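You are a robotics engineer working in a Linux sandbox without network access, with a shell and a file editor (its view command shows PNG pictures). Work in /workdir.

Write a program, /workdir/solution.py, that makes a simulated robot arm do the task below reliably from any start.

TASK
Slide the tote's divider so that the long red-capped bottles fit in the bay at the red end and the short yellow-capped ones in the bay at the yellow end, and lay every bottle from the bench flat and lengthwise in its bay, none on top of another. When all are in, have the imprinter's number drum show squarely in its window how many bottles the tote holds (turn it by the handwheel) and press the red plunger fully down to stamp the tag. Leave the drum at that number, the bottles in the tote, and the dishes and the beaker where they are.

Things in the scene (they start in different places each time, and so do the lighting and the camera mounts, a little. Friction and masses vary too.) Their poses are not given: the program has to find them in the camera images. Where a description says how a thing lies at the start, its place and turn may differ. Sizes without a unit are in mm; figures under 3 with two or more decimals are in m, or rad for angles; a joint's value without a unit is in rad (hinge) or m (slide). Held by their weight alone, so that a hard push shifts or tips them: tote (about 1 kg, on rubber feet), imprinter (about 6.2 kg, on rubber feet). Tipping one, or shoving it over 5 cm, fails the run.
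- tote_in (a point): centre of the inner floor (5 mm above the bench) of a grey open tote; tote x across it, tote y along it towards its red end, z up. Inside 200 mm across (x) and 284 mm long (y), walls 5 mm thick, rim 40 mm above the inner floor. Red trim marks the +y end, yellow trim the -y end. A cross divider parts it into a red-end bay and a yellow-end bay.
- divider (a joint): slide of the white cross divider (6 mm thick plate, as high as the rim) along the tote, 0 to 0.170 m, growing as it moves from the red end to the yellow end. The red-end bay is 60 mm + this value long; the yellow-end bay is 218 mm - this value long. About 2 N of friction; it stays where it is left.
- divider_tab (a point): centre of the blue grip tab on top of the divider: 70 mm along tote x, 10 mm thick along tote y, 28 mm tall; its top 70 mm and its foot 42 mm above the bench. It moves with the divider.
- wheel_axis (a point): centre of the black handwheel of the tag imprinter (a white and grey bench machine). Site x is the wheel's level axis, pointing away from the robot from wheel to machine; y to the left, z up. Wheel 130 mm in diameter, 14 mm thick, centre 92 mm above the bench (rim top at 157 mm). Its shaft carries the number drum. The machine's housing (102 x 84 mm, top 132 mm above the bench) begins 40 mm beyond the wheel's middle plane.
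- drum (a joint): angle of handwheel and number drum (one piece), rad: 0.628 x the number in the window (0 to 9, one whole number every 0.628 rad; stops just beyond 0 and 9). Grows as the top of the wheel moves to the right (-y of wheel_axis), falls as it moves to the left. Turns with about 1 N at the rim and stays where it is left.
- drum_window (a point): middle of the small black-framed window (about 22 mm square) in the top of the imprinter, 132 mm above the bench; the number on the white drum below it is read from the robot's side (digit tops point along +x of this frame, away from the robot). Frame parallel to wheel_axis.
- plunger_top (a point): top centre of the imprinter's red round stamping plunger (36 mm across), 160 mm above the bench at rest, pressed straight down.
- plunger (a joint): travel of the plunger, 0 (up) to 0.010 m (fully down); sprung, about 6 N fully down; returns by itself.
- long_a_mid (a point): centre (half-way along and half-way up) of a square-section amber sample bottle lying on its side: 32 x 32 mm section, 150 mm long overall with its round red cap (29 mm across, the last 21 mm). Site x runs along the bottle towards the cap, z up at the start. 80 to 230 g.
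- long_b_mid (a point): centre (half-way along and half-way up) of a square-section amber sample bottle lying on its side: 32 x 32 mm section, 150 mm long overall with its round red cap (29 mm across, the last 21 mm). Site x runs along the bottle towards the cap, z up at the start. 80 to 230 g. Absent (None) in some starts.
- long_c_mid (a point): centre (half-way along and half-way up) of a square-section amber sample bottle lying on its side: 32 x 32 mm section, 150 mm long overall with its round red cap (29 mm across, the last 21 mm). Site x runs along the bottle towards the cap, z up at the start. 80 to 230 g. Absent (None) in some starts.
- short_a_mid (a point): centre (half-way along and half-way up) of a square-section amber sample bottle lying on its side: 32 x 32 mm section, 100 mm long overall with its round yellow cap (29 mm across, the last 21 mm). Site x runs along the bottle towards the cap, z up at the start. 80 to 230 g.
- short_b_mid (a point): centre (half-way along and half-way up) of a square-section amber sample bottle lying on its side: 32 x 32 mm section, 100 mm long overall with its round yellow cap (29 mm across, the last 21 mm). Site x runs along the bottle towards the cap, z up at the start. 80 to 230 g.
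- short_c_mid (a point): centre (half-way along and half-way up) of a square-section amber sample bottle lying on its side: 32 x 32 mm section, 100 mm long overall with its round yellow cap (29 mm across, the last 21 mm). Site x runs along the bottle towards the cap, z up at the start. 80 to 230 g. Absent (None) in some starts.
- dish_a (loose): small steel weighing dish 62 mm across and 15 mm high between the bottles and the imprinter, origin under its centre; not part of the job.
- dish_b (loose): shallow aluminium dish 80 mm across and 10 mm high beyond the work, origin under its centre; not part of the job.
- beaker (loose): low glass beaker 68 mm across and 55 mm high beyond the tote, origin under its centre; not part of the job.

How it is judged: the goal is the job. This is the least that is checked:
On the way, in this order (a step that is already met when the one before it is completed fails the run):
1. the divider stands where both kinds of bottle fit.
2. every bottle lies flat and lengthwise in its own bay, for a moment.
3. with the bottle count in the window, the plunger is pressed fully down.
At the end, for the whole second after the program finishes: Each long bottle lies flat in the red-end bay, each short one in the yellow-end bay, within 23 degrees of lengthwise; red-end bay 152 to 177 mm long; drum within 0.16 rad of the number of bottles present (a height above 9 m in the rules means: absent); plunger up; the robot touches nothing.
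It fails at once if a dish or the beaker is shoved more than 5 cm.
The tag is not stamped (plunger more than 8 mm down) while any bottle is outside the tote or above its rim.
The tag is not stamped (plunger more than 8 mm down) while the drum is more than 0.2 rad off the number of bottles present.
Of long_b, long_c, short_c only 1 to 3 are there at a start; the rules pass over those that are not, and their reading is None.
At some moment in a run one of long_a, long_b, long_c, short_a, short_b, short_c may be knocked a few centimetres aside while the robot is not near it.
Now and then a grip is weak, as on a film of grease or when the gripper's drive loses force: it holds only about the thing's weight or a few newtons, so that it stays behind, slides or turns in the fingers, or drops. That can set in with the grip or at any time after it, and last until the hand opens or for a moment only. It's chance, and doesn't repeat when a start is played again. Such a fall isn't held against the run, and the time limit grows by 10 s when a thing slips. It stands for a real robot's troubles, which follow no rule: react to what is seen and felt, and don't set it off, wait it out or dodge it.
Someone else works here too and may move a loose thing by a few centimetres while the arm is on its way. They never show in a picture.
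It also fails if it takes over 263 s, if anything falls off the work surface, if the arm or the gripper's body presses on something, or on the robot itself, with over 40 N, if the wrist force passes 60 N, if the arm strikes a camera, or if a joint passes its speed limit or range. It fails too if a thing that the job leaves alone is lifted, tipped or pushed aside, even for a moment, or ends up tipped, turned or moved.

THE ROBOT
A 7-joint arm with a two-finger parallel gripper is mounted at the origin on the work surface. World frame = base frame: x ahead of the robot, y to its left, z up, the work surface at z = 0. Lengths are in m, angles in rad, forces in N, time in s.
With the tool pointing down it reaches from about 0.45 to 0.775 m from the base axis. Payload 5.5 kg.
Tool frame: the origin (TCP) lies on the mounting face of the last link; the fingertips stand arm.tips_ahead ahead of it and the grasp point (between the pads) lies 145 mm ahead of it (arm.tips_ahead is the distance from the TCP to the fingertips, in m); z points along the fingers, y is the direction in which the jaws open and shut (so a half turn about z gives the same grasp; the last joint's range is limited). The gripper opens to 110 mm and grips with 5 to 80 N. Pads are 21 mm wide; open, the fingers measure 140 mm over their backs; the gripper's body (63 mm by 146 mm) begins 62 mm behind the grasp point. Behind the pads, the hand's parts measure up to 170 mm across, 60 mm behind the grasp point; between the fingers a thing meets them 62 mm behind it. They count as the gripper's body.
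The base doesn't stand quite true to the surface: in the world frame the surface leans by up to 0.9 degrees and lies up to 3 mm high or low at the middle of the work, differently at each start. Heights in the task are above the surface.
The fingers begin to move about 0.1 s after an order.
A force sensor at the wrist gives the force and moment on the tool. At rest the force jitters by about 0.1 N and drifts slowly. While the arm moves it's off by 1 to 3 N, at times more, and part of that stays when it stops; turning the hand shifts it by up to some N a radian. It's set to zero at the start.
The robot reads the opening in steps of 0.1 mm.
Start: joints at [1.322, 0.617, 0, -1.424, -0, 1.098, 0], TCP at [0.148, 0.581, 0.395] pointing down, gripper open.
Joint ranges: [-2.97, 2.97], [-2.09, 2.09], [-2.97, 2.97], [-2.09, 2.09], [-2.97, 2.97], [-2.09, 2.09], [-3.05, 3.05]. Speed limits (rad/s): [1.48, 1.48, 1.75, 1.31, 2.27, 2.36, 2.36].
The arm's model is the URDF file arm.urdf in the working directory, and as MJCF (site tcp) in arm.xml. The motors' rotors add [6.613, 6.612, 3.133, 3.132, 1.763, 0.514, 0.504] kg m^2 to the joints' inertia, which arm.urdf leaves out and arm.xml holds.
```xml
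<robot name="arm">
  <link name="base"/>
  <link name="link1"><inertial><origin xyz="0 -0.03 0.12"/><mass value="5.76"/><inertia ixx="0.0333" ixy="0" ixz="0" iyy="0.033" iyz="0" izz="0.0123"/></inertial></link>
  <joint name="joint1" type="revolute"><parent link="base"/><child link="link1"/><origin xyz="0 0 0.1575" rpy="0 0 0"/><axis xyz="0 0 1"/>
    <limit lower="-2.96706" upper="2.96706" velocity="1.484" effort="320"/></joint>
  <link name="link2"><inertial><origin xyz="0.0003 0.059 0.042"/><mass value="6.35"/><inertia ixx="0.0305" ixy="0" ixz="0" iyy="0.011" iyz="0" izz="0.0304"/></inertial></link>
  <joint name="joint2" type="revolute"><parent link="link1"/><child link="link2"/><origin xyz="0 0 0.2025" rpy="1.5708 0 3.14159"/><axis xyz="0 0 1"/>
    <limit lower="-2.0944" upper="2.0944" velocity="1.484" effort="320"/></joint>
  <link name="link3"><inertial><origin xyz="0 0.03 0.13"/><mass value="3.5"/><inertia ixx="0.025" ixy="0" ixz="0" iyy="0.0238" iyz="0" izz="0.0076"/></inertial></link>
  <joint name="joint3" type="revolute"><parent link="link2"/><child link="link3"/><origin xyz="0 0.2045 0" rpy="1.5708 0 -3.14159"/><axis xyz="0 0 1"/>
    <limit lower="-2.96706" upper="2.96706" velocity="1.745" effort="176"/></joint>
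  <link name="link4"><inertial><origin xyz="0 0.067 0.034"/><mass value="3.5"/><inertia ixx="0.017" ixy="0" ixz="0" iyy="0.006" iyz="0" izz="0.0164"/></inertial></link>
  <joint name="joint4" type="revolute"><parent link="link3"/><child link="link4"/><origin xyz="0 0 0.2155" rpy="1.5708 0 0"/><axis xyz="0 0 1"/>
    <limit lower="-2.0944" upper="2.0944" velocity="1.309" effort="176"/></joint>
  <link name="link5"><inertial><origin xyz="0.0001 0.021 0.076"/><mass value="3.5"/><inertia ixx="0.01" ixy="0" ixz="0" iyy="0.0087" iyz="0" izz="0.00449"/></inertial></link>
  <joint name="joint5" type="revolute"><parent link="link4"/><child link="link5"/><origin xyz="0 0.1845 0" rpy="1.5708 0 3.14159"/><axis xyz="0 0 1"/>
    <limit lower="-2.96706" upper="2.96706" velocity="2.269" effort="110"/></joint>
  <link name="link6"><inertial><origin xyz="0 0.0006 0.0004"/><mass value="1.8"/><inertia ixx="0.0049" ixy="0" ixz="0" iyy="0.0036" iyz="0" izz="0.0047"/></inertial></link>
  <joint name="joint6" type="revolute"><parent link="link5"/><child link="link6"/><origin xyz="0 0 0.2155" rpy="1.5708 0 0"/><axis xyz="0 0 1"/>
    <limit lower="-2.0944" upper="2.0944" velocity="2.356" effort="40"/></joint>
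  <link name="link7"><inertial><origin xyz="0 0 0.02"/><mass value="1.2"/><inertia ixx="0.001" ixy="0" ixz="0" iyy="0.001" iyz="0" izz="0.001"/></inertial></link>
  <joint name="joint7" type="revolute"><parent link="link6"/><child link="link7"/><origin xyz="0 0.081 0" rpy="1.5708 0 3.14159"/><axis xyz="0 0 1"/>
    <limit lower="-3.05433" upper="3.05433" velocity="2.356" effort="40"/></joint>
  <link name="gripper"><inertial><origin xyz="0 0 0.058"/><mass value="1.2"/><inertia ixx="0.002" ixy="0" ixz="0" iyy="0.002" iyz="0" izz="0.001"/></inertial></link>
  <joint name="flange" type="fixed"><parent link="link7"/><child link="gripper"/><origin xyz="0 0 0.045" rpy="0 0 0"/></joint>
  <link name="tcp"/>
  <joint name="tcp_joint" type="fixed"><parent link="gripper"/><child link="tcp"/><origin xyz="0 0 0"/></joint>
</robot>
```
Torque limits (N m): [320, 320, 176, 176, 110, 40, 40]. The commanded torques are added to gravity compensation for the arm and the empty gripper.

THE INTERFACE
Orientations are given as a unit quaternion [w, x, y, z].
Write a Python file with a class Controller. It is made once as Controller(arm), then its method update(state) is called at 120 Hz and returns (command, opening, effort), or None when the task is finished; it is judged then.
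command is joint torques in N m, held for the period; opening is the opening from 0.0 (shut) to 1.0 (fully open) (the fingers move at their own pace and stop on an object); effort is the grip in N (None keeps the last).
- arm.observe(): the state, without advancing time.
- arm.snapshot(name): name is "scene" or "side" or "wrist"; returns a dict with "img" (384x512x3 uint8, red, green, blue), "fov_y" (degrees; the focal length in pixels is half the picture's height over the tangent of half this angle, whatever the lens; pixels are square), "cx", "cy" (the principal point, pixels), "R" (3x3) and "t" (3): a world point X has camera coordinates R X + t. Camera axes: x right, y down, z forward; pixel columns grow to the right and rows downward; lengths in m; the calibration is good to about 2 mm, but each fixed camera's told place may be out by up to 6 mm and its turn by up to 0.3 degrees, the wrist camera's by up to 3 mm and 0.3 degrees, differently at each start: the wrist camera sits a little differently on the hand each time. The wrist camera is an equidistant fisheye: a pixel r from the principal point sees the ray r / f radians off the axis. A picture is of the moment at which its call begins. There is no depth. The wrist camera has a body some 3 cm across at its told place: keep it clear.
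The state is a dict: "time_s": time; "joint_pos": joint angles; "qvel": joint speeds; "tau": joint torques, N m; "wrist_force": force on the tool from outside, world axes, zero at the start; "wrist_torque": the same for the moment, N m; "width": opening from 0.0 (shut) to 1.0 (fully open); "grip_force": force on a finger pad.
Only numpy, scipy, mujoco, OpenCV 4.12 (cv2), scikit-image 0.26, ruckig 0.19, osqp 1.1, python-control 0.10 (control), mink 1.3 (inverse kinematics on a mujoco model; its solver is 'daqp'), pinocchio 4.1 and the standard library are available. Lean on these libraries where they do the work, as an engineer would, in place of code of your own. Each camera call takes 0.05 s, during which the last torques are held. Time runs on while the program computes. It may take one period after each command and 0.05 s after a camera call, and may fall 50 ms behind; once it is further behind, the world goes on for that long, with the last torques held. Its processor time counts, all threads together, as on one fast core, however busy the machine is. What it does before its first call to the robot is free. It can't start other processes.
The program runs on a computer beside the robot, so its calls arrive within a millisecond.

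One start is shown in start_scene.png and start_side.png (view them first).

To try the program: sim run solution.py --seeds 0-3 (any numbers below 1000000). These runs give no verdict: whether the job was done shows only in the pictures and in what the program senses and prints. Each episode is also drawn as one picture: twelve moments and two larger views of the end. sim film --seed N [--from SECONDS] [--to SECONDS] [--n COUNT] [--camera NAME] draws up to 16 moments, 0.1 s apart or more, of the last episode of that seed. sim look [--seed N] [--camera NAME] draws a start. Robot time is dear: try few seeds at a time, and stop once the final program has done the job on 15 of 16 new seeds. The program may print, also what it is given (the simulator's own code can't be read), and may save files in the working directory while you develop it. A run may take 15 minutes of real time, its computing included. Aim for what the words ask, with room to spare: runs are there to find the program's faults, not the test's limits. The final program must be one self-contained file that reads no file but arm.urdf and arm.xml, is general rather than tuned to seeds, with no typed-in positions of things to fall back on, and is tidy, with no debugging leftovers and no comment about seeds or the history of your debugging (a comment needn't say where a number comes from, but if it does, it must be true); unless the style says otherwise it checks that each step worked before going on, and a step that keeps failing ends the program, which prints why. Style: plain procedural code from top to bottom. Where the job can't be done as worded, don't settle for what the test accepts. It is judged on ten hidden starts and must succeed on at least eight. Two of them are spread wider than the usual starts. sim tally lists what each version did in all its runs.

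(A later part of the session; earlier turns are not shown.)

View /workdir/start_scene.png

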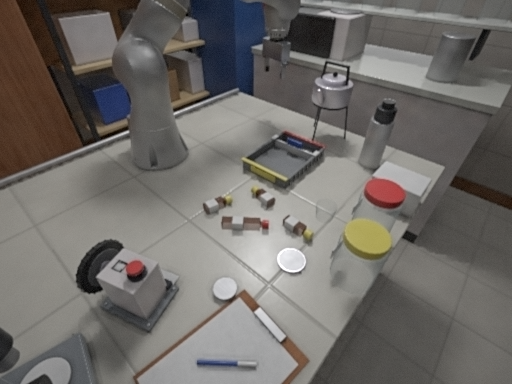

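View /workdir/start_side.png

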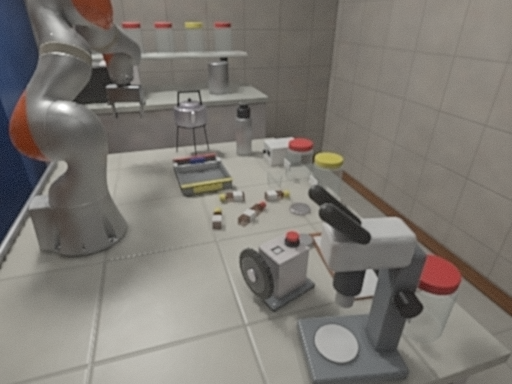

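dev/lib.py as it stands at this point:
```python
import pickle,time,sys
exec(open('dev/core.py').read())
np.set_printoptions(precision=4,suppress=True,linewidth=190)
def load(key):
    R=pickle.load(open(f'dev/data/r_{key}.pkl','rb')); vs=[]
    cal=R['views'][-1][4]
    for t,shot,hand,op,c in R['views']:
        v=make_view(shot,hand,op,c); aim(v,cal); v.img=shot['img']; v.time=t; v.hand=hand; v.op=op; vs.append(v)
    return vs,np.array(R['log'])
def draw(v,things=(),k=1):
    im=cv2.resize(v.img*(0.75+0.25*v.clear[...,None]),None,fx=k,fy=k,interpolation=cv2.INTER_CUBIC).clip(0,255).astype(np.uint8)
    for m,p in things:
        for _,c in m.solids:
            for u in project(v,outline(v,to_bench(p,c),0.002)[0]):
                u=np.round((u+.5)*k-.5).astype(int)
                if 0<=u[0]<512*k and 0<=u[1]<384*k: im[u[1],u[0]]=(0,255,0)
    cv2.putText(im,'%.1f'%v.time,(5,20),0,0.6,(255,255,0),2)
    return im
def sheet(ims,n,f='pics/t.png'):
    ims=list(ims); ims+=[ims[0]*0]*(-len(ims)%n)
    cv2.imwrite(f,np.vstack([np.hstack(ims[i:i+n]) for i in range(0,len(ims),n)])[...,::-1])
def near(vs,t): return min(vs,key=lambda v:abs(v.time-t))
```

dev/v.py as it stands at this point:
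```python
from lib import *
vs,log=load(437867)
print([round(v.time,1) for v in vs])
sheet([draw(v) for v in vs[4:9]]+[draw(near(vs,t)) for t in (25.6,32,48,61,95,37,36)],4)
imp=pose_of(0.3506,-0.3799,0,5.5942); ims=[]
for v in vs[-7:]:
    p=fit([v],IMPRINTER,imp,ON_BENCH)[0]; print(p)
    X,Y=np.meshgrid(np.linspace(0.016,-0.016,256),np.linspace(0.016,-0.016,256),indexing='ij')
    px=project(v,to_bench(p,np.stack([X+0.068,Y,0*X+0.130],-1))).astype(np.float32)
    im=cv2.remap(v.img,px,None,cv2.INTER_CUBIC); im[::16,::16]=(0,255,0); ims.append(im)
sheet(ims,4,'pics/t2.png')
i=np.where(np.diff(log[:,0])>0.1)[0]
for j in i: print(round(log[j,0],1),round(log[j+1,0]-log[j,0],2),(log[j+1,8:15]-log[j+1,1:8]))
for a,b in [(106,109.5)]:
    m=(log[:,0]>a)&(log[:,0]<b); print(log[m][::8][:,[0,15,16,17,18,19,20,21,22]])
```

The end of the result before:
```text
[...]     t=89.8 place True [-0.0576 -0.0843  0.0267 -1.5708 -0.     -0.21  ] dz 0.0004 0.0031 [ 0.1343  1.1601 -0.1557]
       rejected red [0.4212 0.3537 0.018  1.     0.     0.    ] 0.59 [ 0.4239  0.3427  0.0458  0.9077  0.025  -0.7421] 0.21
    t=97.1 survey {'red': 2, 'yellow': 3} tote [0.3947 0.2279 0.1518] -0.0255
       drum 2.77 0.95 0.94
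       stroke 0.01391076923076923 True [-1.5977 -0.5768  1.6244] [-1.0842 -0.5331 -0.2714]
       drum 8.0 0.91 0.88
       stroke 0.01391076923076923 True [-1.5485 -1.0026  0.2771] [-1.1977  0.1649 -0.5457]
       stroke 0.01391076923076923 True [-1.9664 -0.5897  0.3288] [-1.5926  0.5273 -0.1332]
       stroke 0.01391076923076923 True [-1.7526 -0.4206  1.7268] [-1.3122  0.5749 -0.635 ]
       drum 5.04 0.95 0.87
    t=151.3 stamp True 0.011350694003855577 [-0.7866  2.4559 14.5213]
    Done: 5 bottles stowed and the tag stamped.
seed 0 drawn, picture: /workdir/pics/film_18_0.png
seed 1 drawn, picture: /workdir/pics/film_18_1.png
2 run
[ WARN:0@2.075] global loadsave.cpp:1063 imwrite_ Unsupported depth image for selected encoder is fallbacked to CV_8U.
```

```bash
cd /workdir; sed -n '/t=46.0/,/t=56.8/p' dev/out.txt; cat > dev/v.py <<'E'
from lib import *
vs,log=load(399466)
print([round(v.time,1) for v in vs][:30])
m=(log[:,0]>17.5)&(log[:,0]<24)
rb=make_robot(SimpleNamespace(observe=lambda:dict(joint_pos=np.zeros(7))))
for l in log[m][::12]: print(l[0].round(2),kinematics(rb,l[8:15])[0],l[15:18].round(1),l[21:23])
sheet([draw(near(vs,t)) for t in (14.5,22,45,46,48,53)],3)
vs,log=load(431775)
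print([round(v.time,1) for v in vs][-10:])
m=(log[:,0]>97)
for l in log[m][::120]: print(l[0].round(2),kinematics(rb,l[8:15])[0],l[8:15].round(2),l[21:23])
E
python dev/v.py
```

View /workdir/pics/t.png

```text
    t=46.0 survey {'red': 3, 'yellow': 3} tote [ 0.46    0.3125 -0.1063] -0.0257
          yellow [ 0.4569  0.1162  0.016   3.2368  0.     -0.    ] 0.99
          in red [-0.0581  0.0595  0.021  -1.5768  0.     -0.    ] 0.94
          yellow [ 0.4825 -0.0209  0.016   4.4708  0.     -0.    ] 0.93
          red [ 0.6116 -0.0937  0.016   0.8616 -0.     -0.    ] 0.92
          yellow [ 0.6221 -0.2607  0.016   1.4865 -0.     -0.    ] 0.86
          red [ 0.4521 -0.1731  0.0143 -0.3392  0.5029  0.002 ] 0.68
    A bottle is no longer where it was seen.
       rejected yellow [0.3957 0.1431 0.018  2.7    0.     0.    ] 0.5 [ 0.3946  0.1388  0.016   2.6722  0.     -0.    ] 0.25
    t=51.4 survey {'red': 3, 'yellow': 3} tote [ 0.46    0.3125 -0.1066] -0.0257
          yellow [ 0.4569  0.1162  0.016   3.2365  0.     -0.    ] 0.99
          in red [-0.0581  0.0595  0.021  -1.5745  0.     -0.    ] 0.94
          yellow [ 0.4825 -0.0209  0.016   4.4722  0.     -0.    ] 0.93
          red [ 0.5465 -0.0772  0.016   0.9627 -0.     -0.    ] 0.95
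          yellow [ 0.622  -0.2607  0.016   1.4851 -0.     -0.    ] 0.87
          red [ 0.4519 -0.1732  0.0141 -0.3352  0.4978  0.0093] 0.68
    A bottle is no longer where it was seen.
       rejected yellow [0.4103 0.1545 0.018  2.3    0.     0.    ] 0.5 [ 0.398   0.1525  0.0261  2.8949 -0.09    0.2329] 0.19
    t=56.8 survey {'red': 3, 'yellow': 3} tote [ 0.46    0.3125 -0.1064] -0.0257
[1.6, 2.6, 3.6, 4.6, 7.9, 8.8, 11.3, 14.7, 16.5, 22.9, 26.9, 27.4, 28.8, 29.9, 31.4, 33.3, 36.4, 39.8, 44.5, 46.0, 47.6, 49.9, 51.4, 53.0, 55.3, 56.8, 58.4, 60.7, 62.2, 63.7]
17.63 [0.437  0.3531 0.1601] [ 0.7 -1.  -0.1] [0.11 0.  ]
17.73 [0.4383 0.355  0.1573] [-1.6 -2.4  2.1] [0.1095 0.    ]
17.83 [0.4452 0.3638 0.1459] [ 0.4 -1.8  1.8] [0.081 0.   ]
17.93 [0.4555 0.3771 0.1289] [0.5 0.9 0.6] [0.0475 0.    ]
18.03 [0.4646 0.389  0.114 ] [ 1.   0.4 -2.2] [0.0409 0.    ]
18.13 [0.4686 0.3944 0.1072] [ 1.6  0.5 -1.4] [0.0401 0.    ]
18.23 [0.4689 0.3948 0.1067] [ 0.7 -1.6 -0.5] [0.04 0.  ]
18.33 [0.4689 0.3949 0.1067] [ 0.5 -1.2 -0.3] [0.04 0.  ]
18.43 [0.4689 0.3949 0.1066] [ 0.3 -1.1 -0.3] [0.04 0.  ]
18.53 [0.4689 0.3949 0.1065] [ 0.6 -1.1  0.8] [0.04 0.  ]
18.63 [0.4689 0.3949 0.1045] [ 0.7 -0.7  0.2] [0.04 0.  ]
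18.73 [0.4689 0.3949 0.0998] [ 0.7 -0.8  0.9] [0.04 0.  ]
18.83 [0.4689 0.3949 0.0928] [0.5 0.8 0.4] [0.04 0.  ]
18.93 [0.4689 0.395  0.0849] [ 1.2 -0.2 -0.8] [0.04 0.  ]
19.03 [0.4689 0.395  0.0776] [ 0.6 -1.1 -0.3] [0.04 0.  ]
19.13 [0.4688 0.3951 0.0725] [ 0.4 -1.3 -0.2] [0.04 0.  ]
19.23 [0.4689 0.3951 0.0701] [ 0.2 -0.3 -0.2] [0.04 0.  ]
19.33 [0.4689 0.395  0.0697] [ 0.6 -1.2 -0.5] [0.04 0.  ]
19.43 [0.4689 0.3951 0.0697] [ 0.7 -0.4  0.3] [0.04 0.  ]
19.53 [0.4688 0.3951 0.0697] [ 0.8 -0.7  0.2] [0.0144 0.    ]
19.63 [0.4688 0.3951 0.0697] [ 0.5 -0.4  0.7] [ 0.0098 24.9995]
19.73 [0.4688 0.3951 0.0697] [ 0.2  0.9 -0.2] [ 0.0098 24.9986]
19.83 [0.4687 0.3944 0.0697] [ 0.4  1.9 -1.7] [ 0.0098 24.9976]
19.93 [0.4685 0.392  0.0697] [ 0.2  1.6 -0.9] [ 0.0098 24.9981]
20.03 [0.468  0.3878 0.0697] [ 0.2  1.8 -2.3] [ 0.0098 24.9978]
20.13 [0.4674 0.3819 0.0696] [ 0.9  1.1 -1.4] [ 0.0098 24.9981]
20.23 [0.4666 0.3743 0.0695] [-0.4  1.5 -2.7] [ 0.0098 24.9975]
20.33 [0.4656 0.3654 0.0695] [ 0.3  1.4 -3. ] [ 0.0098 24.9977]
20.43 [0.4646 0.3557 0.0694] [-0.4  2.3 -2.1] [ 0.0098 24.9981]
20.53 [0.4635 0.3458 0.0693] [-0.3  1.3 -4. ] [ 0.0098 24.9971]
20.63 [0.4625 0.3362 0.0692] [ 0.8  0.2 -5.9] [ 0.0098 24.996 ]
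20.73 [0.4616 0.3275 0.0692] [-0.3  1.4 -7. ] [ 0.0098 24.996 ]
20.83 [0.4608 0.32   0.0691] [ 0.7 -0.4 -6.1] [ 0.0098 24.9955]
20.93 [0.4601 0.3142 0.0691] [ 0.6 -0.6 -7.9] [ 0.0098 24.9952]
21.03 [0.4597 0.3102 0.069 ] [ 0.5 -0.2 -7.8] [ 0.0098 24.9951]
21.13 [0.4595 0.308  0.069 ] [ 1.  -0.6 -8.9] [ 0.0098 24.9942]
21.23 [0.4594 0.3072 0.0691] [ 1.3 -0.5 -8.9] [ 0.0098 24.994 ]
21.33 [0.4594 0.3072 0.0691] [ 1.2 -1.  -8.6] [ 0.0098 24.9943]
21.43 [0.4594 0.3073 0.0692] [ 0.5 -0.4  0.3] [0.0115 0.    ]
21.53 [0.4596 0.3074 0.0695] [ 0.9 -0.5  0.4] [0.0344 0.    ]
21.63 [0.4596 0.3074 0.0694] [ 0.8 -0.9 -0.4] [0.0393 0.    ]
21.73 [0.4595 0.3074 0.0693] [ 0.9 -0.7 -0.2] [0.0399 0.    ]
21.83 [0.4595 0.3073 0.0728] [ 2.1 -0.3 -4.7] [0.04 0.  ]
21.93 [0.4596 0.3073 0.092 ] [ 1.3 -0.6  2.4] [0.04 0.  ]
22.03 [0.4596 0.3071 0.1117] [ 0.5 -0.4  5.5] [0.04 0.  ]
22.13 [0.4595 0.307  0.1159] [ 1.1 -1.  -0.7] [0.04 0.  ]
22.23 [0.4588 0.3088 0.1202] [ 0.5 -3.6 -3.4] [0.04 0.  ]
22.33 [0.4551 0.3173 0.1402] [ 3.3 -0.8 -2.1] [0.0658 0.    ]
22.43 [0.4488 0.3308 0.1719] [0.5 0.9 0.8] [0.1011 0.    ]
22.53 [0.4427 0.3429 0.2009] [0.  1.2 3.9] [0.109 0.   ]
22.63 [0.4395 0.3488 0.2151] [-1.2 -0.2  3.6] [0.1099 0.    ]
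22.73 [0.4392 0.3493 0.2164] [ 0.4 -0.7 -0.3] [0.11 0.  ]
22.83 [0.4392 0.3493 0.2165] [ 0.9 -0.9 -0. ] [0.11 0.  ]
22.98 [0.4395 0.3489 0.2153] [-0.7  0.4  3.2] [0.11 0.  ]
23.08 [0.4424 0.3434 0.201 ] [-1.7  0.7  5.2] [0.0959 0.    ]
23.18 [0.4481 0.332  0.1714] [-1.3  0.1 -0.1] [0.058 0.   ]
23.28 [0.4543 0.3189 0.1374] [-0.3 -2.8 -2.3] [0.0421 0.    ]
23.38 [0.4585 0.3097 0.1136] [ 1.8 -2.6 -3.7] [0.0403 0.    ]
23.48 [0.4598 0.3069 0.1064] [ 1.3 -1.6 -1.6] [0.04 0.  ]
23.58 [0.4598 0.3068 0.1062] [ 1.5 -0.9  0.1] [0.04 0.  ]
23.68 [0.4598 0.3068 0.1061] [ 0.6 -1.1  0.2] [0.04 0.  ]
23.78 [0.4598 0.3068 0.1061] [ 1.1 -1.   0.3] [0.04 0.  ]
23.88 [0.4598 0.3068 0.1056] [ 0.9 -1.1  0.5] [0.04 0.  ]
23.98 [0.4598 0.3068 0.1027] [ 1.  -1.5  1.1] [0.04 0.  ]
[81.4, 84.5, 88.0, 93.2, 94.5, 95.5, 97.1, 100.9, 111.6, 148.1]
97.01 [0.481  0.1484 0.2815] [ 0.3   0.39 -0.   -1.7   0.    1.07 -0.  ] [0.11 0.  ]
98.64 [0.5302 0.0518 0.2658] [ 0.1   0.47 -0.   -1.62 -0.    1.06 -0.48] [0.11 0.  ]
99.64 [ 0.5348 -0.3242  0.218 ] [-0.54  0.71  0.   -1.35 -0.01  1.09 -2.  ] [0.11 0.  ]
100.64 [ 0.4513 -0.4892  0.1982] [-0.82  0.82  0.   -1.2  -0.01  1.12 -2.67] [0.11 0.  ]
101.69 [ 0.4487 -0.488   0.198 ] [-0.82  0.82  0.   -1.21 -0.01  1.12 -2.54] [0.034 0.   ]
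102.69 [ 0.4311 -0.478   0.1971] [-0.85  0.78  0.   -1.29  0.04  1.08 -1.6 ] [0.034 0.   ]
103.69 [ 0.4073 -0.4638  0.1957] [-0.85  0.67 -0.   -1.49  0.01  0.9  -0.24] [0.034 0.   ]
104.69 [ 0.3962 -0.4569  0.1951] [-0.83  0.64 -0.   -1.55 -0.08  0.85  0.49] [0.034 0.   ]
105.69 [ 0.3961 -0.458   0.1837] [-0.83  0.66  0.   -1.55 -0.09  0.83  0.51] [0.034 0.   ]
106.69 [ 0.3968 -0.4624  0.1555] [-0.84  0.72 -0.   -1.53 -0.07  0.81  0.5 ] [ 0.0139 10.0014]
107.69 [ 0.3995 -0.4704  0.1809] [-0.87  0.75  0.   -1.38  0.    1.04  0.42] [0.034 0.   ]
108.69 [ 0.4037 -0.4724  0.2006] [-0.86  0.74  0.   -1.35 -0.01  1.08  0.19] [0.11 0.  ]
109.69 [ 0.4255 -0.4807  0.1995] [-0.84  0.77 -0.   -1.29 -0.03  1.09 -1.13] [0.11 0.  ]
110.69 [ 0.4475 -0.4883  0.1983] [-0.82  0.82  0.   -1.22 -0.01  1.11 -2.45] [0.11 0.  ]
111.74 [ 0.4512 -0.4895  0.1982] [-0.82  0.82  0.   -1.2  -0.01  1.12 -2.67] [0.11 0.  ]
112.74 [ 0.4436 -0.4882  0.1977] [-0.82  0.8  -0.   -1.24 -0.03  1.09 -2.19] [0.034 0.   ]
113.74 [ 0.4208 -0.4836  0.1962] [-0.83  0.8  -0.   -1.25 -0.06  1.15 -0.71] [0.034 0.   ]
114.74 [ 0.404  -0.4796  0.1951] [-0.88  0.81  0.   -1.25  0.03  1.2   0.29] [0.034 0.   ]
115.74 [ 0.4023 -0.4791  0.1941] [-0.89  0.81  0.   -1.25  0.04  1.2   0.39] [0.034 0.   ]
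116.74 [ 0.4006 -0.4748  0.1553] [-0.89  0.85  0.   -1.29  0.04  1.12  0.39] [0.0143 0.3249]
117.74 [ 0.3993 -0.4709  0.1557] [-0.87  0.8  -0.   -1.37  0.01  1.02  0.41] [0.0139 9.9991]
118.74 [ 0.3945 -0.4547  0.154 ] [-0.8   0.66 -0.   -1.67 -0.2   0.62  0.64] [0.0139 9.9991]
119.74 [ 0.3905 -0.4414  0.1488] [-0.73  0.6  -0.   -1.88 -0.81  0.36  1.28] [0.0139 9.9999]
120.74 [ 0.3902 -0.4399  0.148 ] [-0.72  0.6   0.   -1.91 -0.96  0.34  1.44] [0.0335 0.    ]
121.74 [ 0.3914 -0.4433  0.1499] [-0.74  0.6   0.   -1.85 -0.67  0.38  1.13] [0.034 0.   ]
122.74 [ 0.396 -0.459  0.155] [-0.82  0.69  0.   -1.59 -0.12  0.73  0.55] [0.034 0.   ]
123.74 [ 0.4    -0.473   0.1555] [-0.88  0.82  0.   -1.33  0.03  1.07  0.4 ] [0.034 0.   ]
124.74 [ 0.4004 -0.4748  0.1553] [-0.89  0.85 -0.   -1.29  0.04  1.12  0.39] [0.0139 9.9966]
125.74 [ 0.3988 -0.4694  0.1557] [-0.87  0.78  0.   -1.4  -0.    0.98  0.43] [0.0139 9.9988]
126.74 [ 0.3938 -0.4525  0.1534] [-0.79  0.64  0.   -1.71 -0.26  0.57  0.7 ] [ 0.0139 10.0005]
127.74 [ 0.3903 -0.4407  0.1485] [-0.73  0.6   0.   -1.89 -0.87  0.35  1.34] [ 0.0139 10.0011]
128.74 [ 0.3902 -0.4399  0.148 ] [-0.72  0.6   0.   -1.91 -0.96  0.34  1.44] [0.034 0.   ]
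129.74 [ 0.3919 -0.4448  0.1507] [-0.75  0.61 -0.   -1.83 -0.58  0.41  1.04] [0.034 0.   ]
130.74 [ 0.3967 -0.4613  0.1553] [-0.83  0.71  0.   -1.55 -0.09  0.78  0.52] [0.034 0.   ]
131.74 [ 0.4003 -0.4738  0.1554] [-0.88  0.83  0.   -1.31  0.03  1.09  0.39] [0.034 0.   ]
132.74 [ 0.4004 -0.4748  0.1554] [-0.89  0.84 -0.   -1.29  0.04  1.12  0.39] [0.0139 9.997 ]
133.74 [ 0.3984 -0.4677  0.1558] [-0.86  0.77 -0.   -1.43 -0.02  0.94  0.44] [0.0139 9.9979]
134.74 [ 0.3932 -0.4504  0.1528] [-0.78  0.63  0.   -1.74 -0.33  0.52  0.77] [0.0139 9.9986]
135.74 [ 0.3901 -0.4403  0.1483] [-0.72  0.6   0.   -1.9  -0.91  0.34  1.39] [ 0.0139 10.0003]
136.74 [ 0.3882 -0.4327  0.1615] [-0.71  0.56  0.   -1.92 -0.91  0.36  1.4 ] [0.034 0.   ]
137.74 [ 0.3848 -0.4191  0.1875] [-0.7   0.49 -0.   -1.95 -0.83  0.39  1.31] [0.11 0.  ]
138.74 [ 0.3874 -0.4216  0.1882] [-0.72  0.49  0.   -1.95 -0.73  0.34  1.12] [0.11 0.  ]
139.74 [ 0.3909 -0.4258  0.1883] [-0.79  0.49  0.   -1.93 -0.31  0.3   0.45] [0.11 0.  ]
140.74 [ 0.3992 -0.4344  0.1898] [-0.87  0.52  0.   -1.84  0.24  0.41 -0.48] [0.11 0.  ]
141.74 [ 0.4094 -0.4452  0.1914] [-0.92  0.6   0.   -1.66  0.35  0.69 -1.06] [0.11 0.  ]
142.74 [ 0.4207 -0.4572  0.1932] [-0.92  0.71  0.   -1.45  0.27  0.95 -1.49] [0.11 0.  ]
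143.74 [ 0.4316 -0.4688  0.195 ] [-0.88  0.79  0.   -1.29  0.15  1.11 -1.88] [0.11 0.  ]
144.74 [ 0.4407 -0.4784  0.1965] [-0.85  0.82  0.   -1.21  0.06  1.16 -2.24] [0.11 0.  ]
145.74 [ 0.4471 -0.4852  0.1975] [-0.83  0.83 -0.   -1.2   0.01  1.15 -2.5 ] [0.11 0.  ]
146.74 [ 0.4504 -0.4886  0.1981] [-0.82  0.82  0.   -1.2  -0.01  1.13 -2.63] [0.11 0.  ]
147.74 [ 0.4511 -0.4894  0.1981] [-0.82  0.82 -0.   -1.2  -0.01  1.12 -2.67] [0.11 0.  ]
148.79 [ 0.5125 -0.4353  0.1948] [-0.7   0.84 -0.   -1.17 -0.01  1.13 -2.54] [0.0004 0.    ]
149.79 [ 0.5124 -0.4353  0.1785] [-0.7   0.86  0.   -1.18 -0.01  1.1  -2.54] [0.0004 0.    ]
150.79 [ 0.5122 -0.4354  0.1639] [-0.7   0.88  0.   -1.19 -0.01  1.08 -2.54] [0.0004 2.8411]
151.79 [ 0.5125 -0.4354  0.1885] [-0.7   0.85 -0.   -1.18 -0.01  1.12 -2.54] [0.0004 0.    ]
```

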